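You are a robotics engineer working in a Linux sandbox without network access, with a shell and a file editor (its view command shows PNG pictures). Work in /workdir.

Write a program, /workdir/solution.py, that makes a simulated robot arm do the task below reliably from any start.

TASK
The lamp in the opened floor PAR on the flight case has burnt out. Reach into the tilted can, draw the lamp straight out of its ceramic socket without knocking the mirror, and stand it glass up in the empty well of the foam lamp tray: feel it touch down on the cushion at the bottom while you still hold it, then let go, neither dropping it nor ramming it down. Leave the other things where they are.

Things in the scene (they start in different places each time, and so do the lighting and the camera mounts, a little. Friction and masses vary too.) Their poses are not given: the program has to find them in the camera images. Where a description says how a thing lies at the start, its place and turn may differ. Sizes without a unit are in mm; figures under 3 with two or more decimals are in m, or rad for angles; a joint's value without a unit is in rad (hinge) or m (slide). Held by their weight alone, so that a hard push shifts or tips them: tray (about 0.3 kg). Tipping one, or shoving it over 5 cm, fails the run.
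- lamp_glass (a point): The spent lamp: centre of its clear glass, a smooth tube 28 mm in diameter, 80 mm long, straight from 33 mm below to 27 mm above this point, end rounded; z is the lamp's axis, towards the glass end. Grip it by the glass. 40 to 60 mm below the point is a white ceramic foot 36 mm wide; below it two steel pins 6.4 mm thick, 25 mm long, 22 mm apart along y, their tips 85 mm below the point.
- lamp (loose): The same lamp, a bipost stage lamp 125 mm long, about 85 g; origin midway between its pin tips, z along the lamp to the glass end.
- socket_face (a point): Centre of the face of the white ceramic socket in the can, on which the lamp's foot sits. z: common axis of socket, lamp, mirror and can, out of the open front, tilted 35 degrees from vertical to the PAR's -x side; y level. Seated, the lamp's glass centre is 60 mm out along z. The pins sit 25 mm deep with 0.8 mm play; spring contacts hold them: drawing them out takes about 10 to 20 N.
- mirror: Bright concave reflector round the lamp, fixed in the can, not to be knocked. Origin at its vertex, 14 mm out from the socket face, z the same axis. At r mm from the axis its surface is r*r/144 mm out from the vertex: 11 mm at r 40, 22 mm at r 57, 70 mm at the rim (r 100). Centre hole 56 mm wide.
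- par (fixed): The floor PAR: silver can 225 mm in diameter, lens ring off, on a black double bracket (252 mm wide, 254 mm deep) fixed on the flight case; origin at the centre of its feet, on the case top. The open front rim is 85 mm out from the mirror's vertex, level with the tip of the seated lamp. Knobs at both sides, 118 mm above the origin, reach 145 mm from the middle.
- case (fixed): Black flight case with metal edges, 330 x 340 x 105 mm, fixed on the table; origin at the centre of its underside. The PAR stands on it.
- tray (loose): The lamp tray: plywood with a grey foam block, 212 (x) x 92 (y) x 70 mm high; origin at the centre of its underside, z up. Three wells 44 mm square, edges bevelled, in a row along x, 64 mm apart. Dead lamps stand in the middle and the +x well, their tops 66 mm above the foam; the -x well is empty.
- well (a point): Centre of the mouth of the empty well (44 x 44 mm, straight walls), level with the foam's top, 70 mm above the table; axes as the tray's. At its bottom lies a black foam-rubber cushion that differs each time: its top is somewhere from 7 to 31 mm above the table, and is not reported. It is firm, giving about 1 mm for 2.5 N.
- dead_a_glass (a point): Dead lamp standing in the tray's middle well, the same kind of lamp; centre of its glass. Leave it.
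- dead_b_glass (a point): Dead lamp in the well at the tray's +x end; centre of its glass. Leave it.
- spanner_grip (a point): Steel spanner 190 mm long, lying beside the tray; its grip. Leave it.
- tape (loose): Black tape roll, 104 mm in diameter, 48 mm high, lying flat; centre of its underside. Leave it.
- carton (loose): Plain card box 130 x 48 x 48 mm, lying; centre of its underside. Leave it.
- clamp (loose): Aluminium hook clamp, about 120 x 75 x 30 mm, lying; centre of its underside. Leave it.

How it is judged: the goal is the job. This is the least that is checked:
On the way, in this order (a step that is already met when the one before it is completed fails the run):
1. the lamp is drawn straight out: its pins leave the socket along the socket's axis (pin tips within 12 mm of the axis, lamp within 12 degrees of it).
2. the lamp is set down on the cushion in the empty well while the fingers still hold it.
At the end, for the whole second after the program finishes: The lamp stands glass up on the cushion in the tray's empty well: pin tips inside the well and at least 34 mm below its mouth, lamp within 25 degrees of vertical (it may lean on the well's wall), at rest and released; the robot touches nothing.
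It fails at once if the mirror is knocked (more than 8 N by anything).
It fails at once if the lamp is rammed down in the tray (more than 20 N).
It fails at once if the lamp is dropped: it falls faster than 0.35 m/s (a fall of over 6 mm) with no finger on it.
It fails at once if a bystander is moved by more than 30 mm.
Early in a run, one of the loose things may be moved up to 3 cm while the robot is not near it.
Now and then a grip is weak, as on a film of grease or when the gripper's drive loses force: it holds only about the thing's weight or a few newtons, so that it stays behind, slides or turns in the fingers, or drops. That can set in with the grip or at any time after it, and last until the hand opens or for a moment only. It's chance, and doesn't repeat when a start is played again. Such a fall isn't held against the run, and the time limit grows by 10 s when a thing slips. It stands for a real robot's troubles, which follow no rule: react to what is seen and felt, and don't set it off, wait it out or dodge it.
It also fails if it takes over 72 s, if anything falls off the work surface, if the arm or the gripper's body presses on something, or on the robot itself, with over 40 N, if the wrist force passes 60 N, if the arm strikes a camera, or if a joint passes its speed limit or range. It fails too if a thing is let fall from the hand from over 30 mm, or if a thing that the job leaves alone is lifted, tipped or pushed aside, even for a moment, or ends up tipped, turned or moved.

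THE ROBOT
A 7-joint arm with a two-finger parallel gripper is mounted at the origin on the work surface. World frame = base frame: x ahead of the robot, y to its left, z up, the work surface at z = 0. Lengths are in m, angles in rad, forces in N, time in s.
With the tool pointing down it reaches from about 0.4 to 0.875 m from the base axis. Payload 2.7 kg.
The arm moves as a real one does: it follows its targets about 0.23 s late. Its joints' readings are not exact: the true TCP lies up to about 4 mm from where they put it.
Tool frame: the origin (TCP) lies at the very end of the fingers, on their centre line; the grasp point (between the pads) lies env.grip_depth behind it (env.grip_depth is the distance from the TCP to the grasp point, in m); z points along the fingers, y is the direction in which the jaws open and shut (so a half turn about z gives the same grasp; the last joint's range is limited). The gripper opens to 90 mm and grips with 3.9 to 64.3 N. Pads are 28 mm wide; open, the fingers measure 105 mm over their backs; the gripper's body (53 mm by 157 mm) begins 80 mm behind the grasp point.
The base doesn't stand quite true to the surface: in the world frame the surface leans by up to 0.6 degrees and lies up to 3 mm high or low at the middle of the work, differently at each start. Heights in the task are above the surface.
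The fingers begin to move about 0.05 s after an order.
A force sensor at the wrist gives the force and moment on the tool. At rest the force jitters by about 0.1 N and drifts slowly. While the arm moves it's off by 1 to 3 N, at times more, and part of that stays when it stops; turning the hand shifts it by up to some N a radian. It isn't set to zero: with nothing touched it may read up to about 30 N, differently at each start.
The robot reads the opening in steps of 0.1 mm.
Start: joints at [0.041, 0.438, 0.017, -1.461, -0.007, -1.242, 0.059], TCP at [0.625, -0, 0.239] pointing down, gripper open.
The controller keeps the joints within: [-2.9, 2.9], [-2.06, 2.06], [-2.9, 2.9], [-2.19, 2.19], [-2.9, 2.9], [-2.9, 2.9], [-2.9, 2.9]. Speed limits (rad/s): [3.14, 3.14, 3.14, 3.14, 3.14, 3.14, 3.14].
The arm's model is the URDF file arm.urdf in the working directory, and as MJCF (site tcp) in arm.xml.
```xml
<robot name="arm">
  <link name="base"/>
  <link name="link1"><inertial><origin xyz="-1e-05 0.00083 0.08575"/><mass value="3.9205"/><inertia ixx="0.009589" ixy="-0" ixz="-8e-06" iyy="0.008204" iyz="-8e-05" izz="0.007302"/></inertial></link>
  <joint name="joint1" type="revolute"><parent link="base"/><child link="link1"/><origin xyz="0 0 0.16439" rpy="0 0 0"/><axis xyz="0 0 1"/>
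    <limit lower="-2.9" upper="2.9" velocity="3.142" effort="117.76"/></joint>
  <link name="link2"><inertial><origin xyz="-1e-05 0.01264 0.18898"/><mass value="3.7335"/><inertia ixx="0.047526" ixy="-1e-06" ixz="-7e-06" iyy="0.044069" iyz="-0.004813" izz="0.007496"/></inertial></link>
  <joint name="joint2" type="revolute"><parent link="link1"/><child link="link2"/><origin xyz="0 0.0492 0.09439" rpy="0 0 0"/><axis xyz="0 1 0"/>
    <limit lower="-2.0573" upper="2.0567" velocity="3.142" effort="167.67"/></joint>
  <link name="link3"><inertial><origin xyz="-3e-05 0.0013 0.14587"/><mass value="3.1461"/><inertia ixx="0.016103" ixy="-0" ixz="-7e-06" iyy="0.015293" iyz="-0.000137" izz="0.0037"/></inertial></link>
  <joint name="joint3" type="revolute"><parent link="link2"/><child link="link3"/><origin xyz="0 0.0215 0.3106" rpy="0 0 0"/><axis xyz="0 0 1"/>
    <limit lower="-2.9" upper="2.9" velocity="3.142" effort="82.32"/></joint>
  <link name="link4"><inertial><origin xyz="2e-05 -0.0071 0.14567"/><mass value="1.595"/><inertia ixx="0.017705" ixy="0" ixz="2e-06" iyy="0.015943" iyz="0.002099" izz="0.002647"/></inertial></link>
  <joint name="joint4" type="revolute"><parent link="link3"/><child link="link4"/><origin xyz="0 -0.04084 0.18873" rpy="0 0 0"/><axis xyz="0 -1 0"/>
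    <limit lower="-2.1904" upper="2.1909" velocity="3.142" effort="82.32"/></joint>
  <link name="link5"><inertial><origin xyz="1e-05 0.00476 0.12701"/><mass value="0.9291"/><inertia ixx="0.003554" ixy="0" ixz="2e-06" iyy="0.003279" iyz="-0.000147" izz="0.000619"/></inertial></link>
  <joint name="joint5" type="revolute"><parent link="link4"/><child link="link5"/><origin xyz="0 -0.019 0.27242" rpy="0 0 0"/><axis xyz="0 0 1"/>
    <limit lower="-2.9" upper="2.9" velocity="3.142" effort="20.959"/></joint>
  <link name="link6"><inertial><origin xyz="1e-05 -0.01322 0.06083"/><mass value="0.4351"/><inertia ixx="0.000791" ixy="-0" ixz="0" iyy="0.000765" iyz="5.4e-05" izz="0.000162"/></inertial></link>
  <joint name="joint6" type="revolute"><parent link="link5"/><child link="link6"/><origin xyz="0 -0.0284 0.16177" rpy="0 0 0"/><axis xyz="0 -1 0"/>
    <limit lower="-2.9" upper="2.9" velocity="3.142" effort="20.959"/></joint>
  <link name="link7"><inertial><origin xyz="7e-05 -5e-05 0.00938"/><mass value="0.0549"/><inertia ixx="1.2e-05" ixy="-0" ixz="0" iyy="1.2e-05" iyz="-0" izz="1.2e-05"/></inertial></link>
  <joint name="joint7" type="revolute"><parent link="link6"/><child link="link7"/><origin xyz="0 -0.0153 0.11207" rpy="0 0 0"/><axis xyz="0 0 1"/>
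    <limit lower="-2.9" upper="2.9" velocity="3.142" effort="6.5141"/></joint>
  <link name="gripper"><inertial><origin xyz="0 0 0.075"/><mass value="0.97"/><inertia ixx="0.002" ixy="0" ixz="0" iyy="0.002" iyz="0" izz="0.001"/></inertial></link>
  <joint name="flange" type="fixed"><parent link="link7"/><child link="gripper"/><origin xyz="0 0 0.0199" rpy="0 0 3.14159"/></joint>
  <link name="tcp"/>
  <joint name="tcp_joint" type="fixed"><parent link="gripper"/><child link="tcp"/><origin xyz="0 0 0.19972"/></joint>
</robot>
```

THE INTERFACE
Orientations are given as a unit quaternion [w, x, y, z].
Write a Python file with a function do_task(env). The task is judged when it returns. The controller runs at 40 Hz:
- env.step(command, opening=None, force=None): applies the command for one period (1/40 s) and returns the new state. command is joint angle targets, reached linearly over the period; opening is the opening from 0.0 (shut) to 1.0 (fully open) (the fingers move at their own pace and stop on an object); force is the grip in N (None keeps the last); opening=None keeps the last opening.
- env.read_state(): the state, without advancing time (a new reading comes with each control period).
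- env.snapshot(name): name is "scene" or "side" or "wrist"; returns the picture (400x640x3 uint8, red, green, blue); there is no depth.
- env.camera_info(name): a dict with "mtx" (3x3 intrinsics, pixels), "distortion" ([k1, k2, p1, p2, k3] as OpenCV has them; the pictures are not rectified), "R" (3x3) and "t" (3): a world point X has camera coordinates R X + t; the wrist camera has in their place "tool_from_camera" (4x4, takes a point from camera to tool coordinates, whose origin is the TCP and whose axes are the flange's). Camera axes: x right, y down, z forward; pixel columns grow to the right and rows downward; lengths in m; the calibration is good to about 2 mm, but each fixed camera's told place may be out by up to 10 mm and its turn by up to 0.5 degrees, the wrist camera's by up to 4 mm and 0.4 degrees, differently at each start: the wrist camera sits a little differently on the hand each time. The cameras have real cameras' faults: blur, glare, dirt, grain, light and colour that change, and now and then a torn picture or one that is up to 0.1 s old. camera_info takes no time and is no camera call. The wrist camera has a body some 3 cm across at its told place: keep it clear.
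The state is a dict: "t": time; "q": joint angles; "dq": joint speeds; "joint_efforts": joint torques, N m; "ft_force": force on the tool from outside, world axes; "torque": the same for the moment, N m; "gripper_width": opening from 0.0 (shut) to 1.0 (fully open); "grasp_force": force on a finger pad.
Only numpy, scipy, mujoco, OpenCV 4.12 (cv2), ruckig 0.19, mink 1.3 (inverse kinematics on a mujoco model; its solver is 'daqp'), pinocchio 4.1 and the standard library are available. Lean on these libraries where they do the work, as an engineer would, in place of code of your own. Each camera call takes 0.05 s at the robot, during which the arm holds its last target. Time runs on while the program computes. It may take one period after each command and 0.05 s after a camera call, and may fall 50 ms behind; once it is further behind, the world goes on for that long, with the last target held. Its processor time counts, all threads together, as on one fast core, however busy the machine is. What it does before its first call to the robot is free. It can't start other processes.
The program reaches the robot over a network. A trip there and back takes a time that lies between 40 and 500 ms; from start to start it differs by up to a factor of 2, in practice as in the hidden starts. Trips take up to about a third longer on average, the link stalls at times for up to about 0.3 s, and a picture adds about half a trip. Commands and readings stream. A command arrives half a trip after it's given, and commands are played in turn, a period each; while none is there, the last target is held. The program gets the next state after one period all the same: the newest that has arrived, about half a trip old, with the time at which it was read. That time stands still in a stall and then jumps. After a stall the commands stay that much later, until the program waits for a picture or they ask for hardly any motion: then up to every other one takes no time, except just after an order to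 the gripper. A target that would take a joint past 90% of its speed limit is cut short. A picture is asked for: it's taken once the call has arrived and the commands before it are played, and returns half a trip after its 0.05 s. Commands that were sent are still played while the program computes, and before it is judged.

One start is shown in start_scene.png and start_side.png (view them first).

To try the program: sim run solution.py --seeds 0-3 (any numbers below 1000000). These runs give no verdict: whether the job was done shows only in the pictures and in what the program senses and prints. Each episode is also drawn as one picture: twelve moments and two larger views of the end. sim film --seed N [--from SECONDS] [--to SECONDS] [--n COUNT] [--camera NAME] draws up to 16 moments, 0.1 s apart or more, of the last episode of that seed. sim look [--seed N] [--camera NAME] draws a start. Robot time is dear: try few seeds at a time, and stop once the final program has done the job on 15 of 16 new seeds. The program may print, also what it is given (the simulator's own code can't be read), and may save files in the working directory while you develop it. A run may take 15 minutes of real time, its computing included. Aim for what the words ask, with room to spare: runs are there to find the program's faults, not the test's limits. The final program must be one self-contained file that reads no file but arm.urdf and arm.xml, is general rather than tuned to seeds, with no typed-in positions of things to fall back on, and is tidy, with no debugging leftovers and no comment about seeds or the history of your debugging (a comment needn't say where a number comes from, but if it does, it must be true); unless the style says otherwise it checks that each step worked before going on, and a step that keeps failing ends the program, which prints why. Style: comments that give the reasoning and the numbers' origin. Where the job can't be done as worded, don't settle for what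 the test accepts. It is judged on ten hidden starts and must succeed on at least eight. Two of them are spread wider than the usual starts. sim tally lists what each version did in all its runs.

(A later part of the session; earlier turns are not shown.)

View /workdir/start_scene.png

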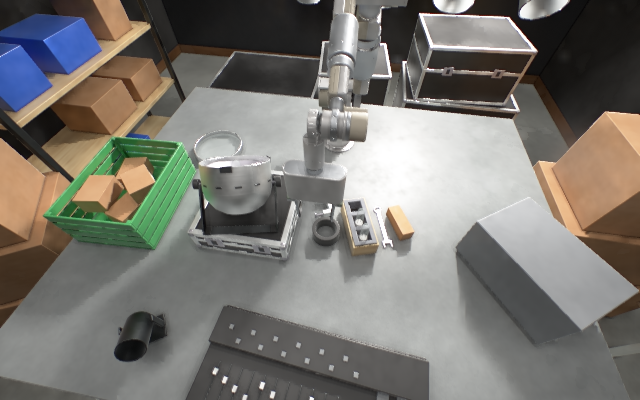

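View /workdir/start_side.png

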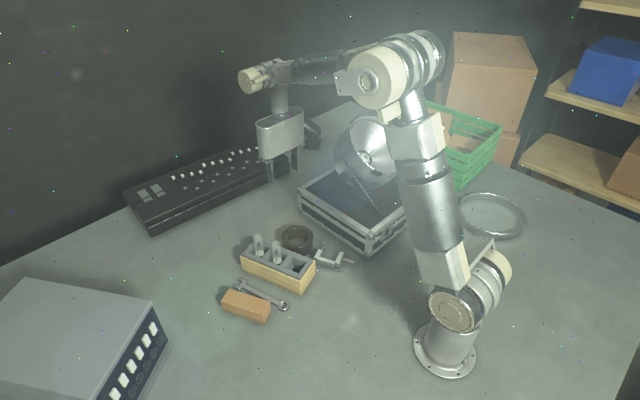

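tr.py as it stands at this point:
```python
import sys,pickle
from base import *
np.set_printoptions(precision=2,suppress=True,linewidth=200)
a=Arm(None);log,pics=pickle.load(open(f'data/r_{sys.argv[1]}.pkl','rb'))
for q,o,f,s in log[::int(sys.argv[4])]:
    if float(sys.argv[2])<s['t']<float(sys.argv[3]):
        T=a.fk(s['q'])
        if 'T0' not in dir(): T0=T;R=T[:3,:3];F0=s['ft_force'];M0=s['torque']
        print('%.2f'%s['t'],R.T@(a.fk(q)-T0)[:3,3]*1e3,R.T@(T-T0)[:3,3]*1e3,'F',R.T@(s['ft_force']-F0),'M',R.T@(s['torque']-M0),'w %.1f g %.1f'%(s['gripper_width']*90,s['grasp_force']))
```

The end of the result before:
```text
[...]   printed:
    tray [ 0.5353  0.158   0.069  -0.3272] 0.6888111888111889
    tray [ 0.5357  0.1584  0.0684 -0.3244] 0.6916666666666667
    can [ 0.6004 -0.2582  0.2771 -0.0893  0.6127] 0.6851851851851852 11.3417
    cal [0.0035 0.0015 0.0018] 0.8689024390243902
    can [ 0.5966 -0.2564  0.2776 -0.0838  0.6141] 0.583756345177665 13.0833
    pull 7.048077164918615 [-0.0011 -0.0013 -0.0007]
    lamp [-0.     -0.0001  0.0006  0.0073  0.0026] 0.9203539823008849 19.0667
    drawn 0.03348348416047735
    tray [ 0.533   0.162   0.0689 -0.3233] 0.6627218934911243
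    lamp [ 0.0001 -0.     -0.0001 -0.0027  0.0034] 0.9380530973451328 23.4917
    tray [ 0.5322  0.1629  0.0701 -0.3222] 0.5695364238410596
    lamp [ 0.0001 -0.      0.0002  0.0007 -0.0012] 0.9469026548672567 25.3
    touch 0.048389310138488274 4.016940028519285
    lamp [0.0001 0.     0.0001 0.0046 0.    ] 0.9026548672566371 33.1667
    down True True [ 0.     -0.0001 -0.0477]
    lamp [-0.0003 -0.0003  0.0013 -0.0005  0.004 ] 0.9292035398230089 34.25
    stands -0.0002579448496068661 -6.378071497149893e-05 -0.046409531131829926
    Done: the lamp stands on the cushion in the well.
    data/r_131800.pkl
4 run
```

```bash
cd /workdir; sim tally; python3 tr.py 131653 34.4 37.2 3; python3 tr.py 126233 34.4 37.3 3; python3 -c "
import cv2,numpy as np,pickle,glob
D=[pickle.load(open(f'data/r_{n}.pkl','rb'))[1] for n in (131653,126233,87129)]
cv2.imwrite('m.png',np.hstack([np.vstack([cv2.resize((255*(d[i][1][150:350,220:400,::-1]/255)**.6).astype(np.uint8),None,fx=2.5,fy=2.5,interpolation=cv2.INTER_CUBIC) for i in (-2,-1)]) for d in D]))
"; sim film --seed 3 --from 34 --to 38 --n 8 --camera side
```

View /workdir/m.png

```text
version 1, probe.py: 1 runs, on seeds 0; peak wrist force 0 N, highest fall 0 mm, largest shift of a thing to be left alone 0 mm
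version 2, probe.py: 4 runs, on seeds 0-3; peak wrist force 2 N, highest fall 0 mm, largest shift of a thing to be left alone 0 mm
version 3, probe.py: 4 runs, on seeds 0-3; peak wrist force 2 N, highest fall 0 mm, largest shift of a thing to be left alone 0 mm
version 4, dev.py: 4 runs, on seeds 0-3; peak wrist force 13 N, highest fall 0 mm, largest shift of a thing to be left alone 0 mm
version 5, dev.py: 4 runs, on seeds 2-5; peak wrist force 13 N, highest fall 0 mm, largest shift of a thing to be left alone 0 mm
The program as it stands hasn't run.
34.46 [-0.02 -0.05  1.54] [0. 0. 0.] F [0. 0. 0.] M [0. 0. 0.] w 27.2 g 50.0
34.47 [-0.02 -0.05  1.84] [ 0.01 -0.02  0.03] F [ 0.02 -0.18  0.04] M [-0.    0.01 -0.  ] w 27.2 g 50.0
34.61 [-0.02 -0.05  1.94] [-0.03 -0.02  0.62] F [-0.25 -0.12  0.14] M [-0.   -0.01 -0.  ] w 27.2 g 50.0
34.68 [-0.02 -0.05  2.24] [-0.07  0.02  0.93] F [-0.19 -0.04  0.14] M [-0.01  0.01 -0.01] w 27.2 g 50.0
34.76 [-0.02 -0.05  2.54] [-0.03 -0.    1.17] F [-0.32 -0.24  0.09] M [0.   0.01 0.  ] w 27.2 g 50.0
34.83 [-0.02 -0.04  2.84] [-0.03  0.    1.42] F [-0.25 -0.07  0.05] M [ 0.01  0.01 -0.  ] w 27.2 g 50.0
34.91 [-0.02 -0.04  3.14] [-0.05  0.01  1.69] F [-0.21  0.02  0.17] M [ 0.    0.   -0.01] w 27.2 g 50.0
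34.98 [-0.02 -0.04  3.44] [-0.02  0.03  1.9 ] F [-0.35 -0.19  0.12] M [ 0.01 -0.    0.01] w 27.2 g 50.0
35.06 [-0.02 -0.04  3.74] [-0.02  0.02  2.17] F [-0.34  0.05  0.15] M [ 0.01  0.   -0.01] w 27.2 g 50.0
35.13 [-0.02 -0.04  4.04] [-0.04  0.03  2.46] F [-0.4  -0.15 -1.72] M [ 0.04 -0.02  0.  ] w 27.2 g 50.0
35.21 [-0.02 -0.04  3.98] [0.05 0.05 2.45] F [-0.77 -0.49 -3.31] M [ 0.1  -0.14 -0.02] w 27.2 g 50.0
35.28 [-0.02 -0.04  3.31] [0.09 0.08 2.52] F [-1.02 -0.56 -5.45] M [ 0.18 -0.26  0.  ] w 27.2 g 50.0
35.36 [-0.02 -0.04  3.28] [0.21 0.1  2.55] F [-1.79 -1.07 -7.71] M [ 0.25 -0.41  0.  ] w 27.2 g 50.0
35.43 [-0.02 -0.04  3.28] [0.24 0.12 2.6 ] F [-2.01 -1.13 -9.04] M [ 0.33 -0.49 -0.01] w 27.2 g 50.0
35.51 [-0.02 -0.04  3.28] [0.24 0.09 2.6 ] F [-1.98 -1.1  -8.99] M [ 0.31 -0.49 -0.  ] w 27.2 g 50.0
35.58 [-0.02 -0.04  3.28] [0.25 0.1  2.63] F [-1.95 -1.22 -9.12] M [ 0.32 -0.5  -0.02] w 27.2 g 50.0
35.66 [-0.02 -0.04  3.28] [0.23 0.12 2.61] F [-2.13 -1.09 -9.03] M [ 0.31 -0.5  -0.  ] w 27.2 g 50.0
35.73 [-0.02 -0.04  3.28] [0.26 0.11 2.6 ] F [-1.95 -1.   -9.03] M [ 0.32 -0.49 -0.03] w 27.2 g 50.0
35.81 [-0.02 -0.04  3.28] [0.27 0.08 2.62] F [-1.9  -1.06 -9.03] M [ 0.33 -0.5  -0.  ] w 27.2 g 50.0
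36.08 [-0.02 -0.04  3.28] [0.26 0.09 2.62] F [-1.94 -1.11 -8.99] M [ 0.33 -0.49 -0.01] w 27.2 g 50.0
36.16 [-0.02 -0.04  3.28] [0.27 0.08 2.61] F [-2.   -1.15 -9.01] M [ 0.31 -0.5  -0.01] w 27.2 g 50.0
36.23 [-0.02 -0.04  3.28] [0.44 0.16 2.8 ] F [-0.48  0.05 -0.23] M [-0.01 -0.03  0.01] w 29.7 g 0.0
36.31 [-0.02 -0.04  3.28] [0.19 0.11 3.2 ] F [-0.3  -0.1  -1.02] M [-0.02  0.   -0.  ] w 37.3 g 0.0
36.38 [-0.02 -0.04  3.28] [0.   0.05 3.46] F [-0.27 -0.34 -0.84] M [0.02 0.02 0.01] w 46.1 g 0.0
36.46 [-0.02 -0.04  3.28] [-0.    0.05  3.49] F [-0.26  0.08 -1.08] M [-0.    0.01 -0.01] w 53.5 g 0.0
36.53 [-0.02 -0.04  3.28] [-0.01  0.02  3.52] F [-0.2   0.05 -1.14] M [ 0.   -0.01  0.  ] w 55.5 g 0.0
36.61 [-0.02 -0.04  3.28] [0.01 0.03 3.5 ] F [-0.23 -0.11 -1.  ] M [ 0.01  0.01 -0.  ] w 55.9 g 0.0
36.68 [-0.02 -0.04  3.28] [-0.01  0.03  3.5 ] F [-0.21 -0.02 -0.89] M [-0.01  0.   -0.  ] w 56.0 g 0.0
36.76 [-0.02 -0.04  3.28] [-0.    0.02  3.5 ] F [-0.32 -0.07 -1.04] M [-0.    0.01  0.02] w 56.0 g 0.0
37.04 [-0.02 -0.04  3.26] [-0.02  0.07  3.5 ] F [-0.32 -0.04 -1.04] M [-0.    0.01  0.  ] w 56.0 g 0.0
37.12 [-0.02 -0.05  1.95] [-0.01  0.05  3.5 ] F [-0.29 -0.19 -1.  ] M [0.   0.01 0.01] w 56.0 g 0.0
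37.19 [-0.02 -0.07 -3.67] [-0.02  0.06  3.48] F [-0.28  0.01 -1.13] M [-0.01  0.01 -0.  ] w 56.0 g 0.0
34.47 [-0.19 -0.31  1.49] [0. 0. 0.] F [0. 0. 0.] M [0. 0. 0.] w 27.2 g 50.0
34.53 [-0.19 -0.31  1.79] [-0.   -0.01  0.25] F [ 0.24 -0.16  0.11] M [ 0.02  0.01 -0.  ] w 27.2 g 50.0
34.61 [-0.19 -0.31  2.09] [0.02 0.02 0.55] F [0.17 0.15 0.05] M [0.01 0.   0.02] w 27.2 g 50.0
34.69 [-0.19 -0.31  2.39] [-0.02 -0.04  0.91] F [0.1  0.24 0.13] M [ 0.    0.02 -0.  ] w 27.2 g 50.0
34.77 [-0.19 -0.32  2.69] [-0.   -0.01  1.18] F [-0.07  0.11  0.24] M [ 0.01 -0.    0.01] w 27.2 g 50.0
34.84 [-0.18 -0.32  2.99] [0.   0.03 1.51] F [ 0.21  0.07 -0.02] M [0.02 0.01 0.01] w 27.2 g 50.0
34.91 [-0.18 -0.32  3.29] [ 0.01 -0.01  1.76] F [ 0.1   0.04 -0.01] M [0.01 0.01 0.  ] w 27.2 g 50.0
34.98 [-0.18 -0.32  3.59] [0.2  0.11 2.01] F [ 0.25  0.12 -0.33] M [ 0.05 -0.05  0.  ] w 27.2 g 50.0
35.06 [-0.18 -0.32  3.89] [0.2  0.11 2.25] F [-0.32  0.03 -0.8 ] M [ 0.05 -0.08  0.01] w 27.2 g 50.0
35.13 [-0.18 -0.32  4.19] [0.24 0.13 2.48] F [-0.33  0.31 -1.34] M [ 0.02 -0.1  -0.  ] w 27.2 g 50.0
35.21 [-0.18 -0.32  4.13] [0.28 0.09 2.6 ] F [-0.61  0.76 -3.86] M [-0.09 -0.18  0.01] w 27.2 g 50.0
35.29 [-0.18 -0.32  3.46] [0.35 0.05 2.67] F [-1.15  1.1  -6.17] M [-0.23 -0.28  0.01] w 27.2 g 50.0
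35.36 [-0.18 -0.32  3.44] [0.39 0.01 2.7 ] F [-1.39  1.54 -8.07] M [-0.33 -0.35  0.01] w 27.2 g 50.0
35.43 [-0.18 -0.32  3.44] [ 0.4  -0.02  2.74] F [-1.6   1.75 -8.96] M [-0.39 -0.42  0.02] w 27.2 g 50.0
35.51 [-0.18 -0.32  3.44] [0.42 0.03 2.76] F [-1.5   1.77 -9.  ] M [-0.4  -0.41  0.01] w 27.2 g 50.0
35.58 [-0.18 -0.32  3.44] [0.44 0.01 2.7 ] F [-1.59  1.75 -8.97] M [-0.4  -0.41  0.03] w 27.2 g 50.0
35.66 [-0.18 -0.32  3.44] [0.4  0.02 2.76] F [-1.48  1.8  -9.03] M [-0.4  -0.42  0.01] w 27.2 g 50.0
35.73 [-0.18 -0.32  3.44] [0.4  0.   2.75] F [-1.46  1.57 -8.98] M [-0.4  -0.42  0.02] w 27.2 g 50.0
35.81 [-0.18 -0.32  3.44] [0.39 0.01 2.76] F [-1.44  1.67 -8.94] M [-0.4  -0.41  0.01] w 27.2 g 50.0
36.12 [-0.18 -0.32  3.44] [ 0.39 -0.03  2.75] F [-1.52  1.69 -9.08] M [-0.41 -0.42  0.01] w 27.2 g 50.0
36.20 [-0.18 -0.32  3.44] [0.4  0.01 2.77] F [-1.49  1.6  -8.93] M [-0.4  -0.42  0.01] w 27.2 g 50.0
36.27 [-0.18 -0.32  3.44] [ 0.5  -0.12  2.82] F [ 0.97 -0.32 -1.44] M [0.04 0.08 0.02] w 28.5 g 0.0
36.34 [-0.18 -0.32  3.44] [ 0.4  -0.04  3.27] F [-0.31  0.1  -0.91] M [-0.   -0.02 -0.  ] w 35.5 g 0.0
36.42 [-0.18 -0.32  3.44] [0.22 0.11 3.53] F [-0.15  0.2  -0.83] M [ 0.  0. -0.] w 44.2 g 0.0
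36.49 [-0.18 -0.32  3.44] [0.23 0.11 3.6 ] F [-0.12  0.25 -1.04] M [ 0.02 -0.   -0.  ] w 52.5 g 0.0
36.58 [-0.18 -0.32  3.44] [0.18 0.14 3.64] F [-0.14  0.09 -1.09] M [0.01 0.   0.  ] w 55.5 g 0.0
36.64 [-0.18 -0.32  3.44] [0.17 0.15 3.68] F [-0.21  0.11 -1.09] M [ 0.01  0.   -0.  ] w 55.9 g 0.0
36.72 [-0.18 -0.32  3.44] [0.22 0.14 3.61] F [-0.1   0.12 -0.97] M [ 0.01 -0.    0.01] w 55.9 g 0.0
36.79 [-0.18 -0.32  3.44] [0.2  0.14 3.63] F [-0.09  0.19 -0.95] M [ 0.   -0.   -0.01] w 56.0 g 0.0
36.87 [-0.18 -0.32  3.44] [0.18 0.12 3.65] F [-0.19  0.14 -1.02] M [-0.01  0.    0.  ] w 56.0 g 0.0
picture: /workdir/pics/part_0_3.png
```

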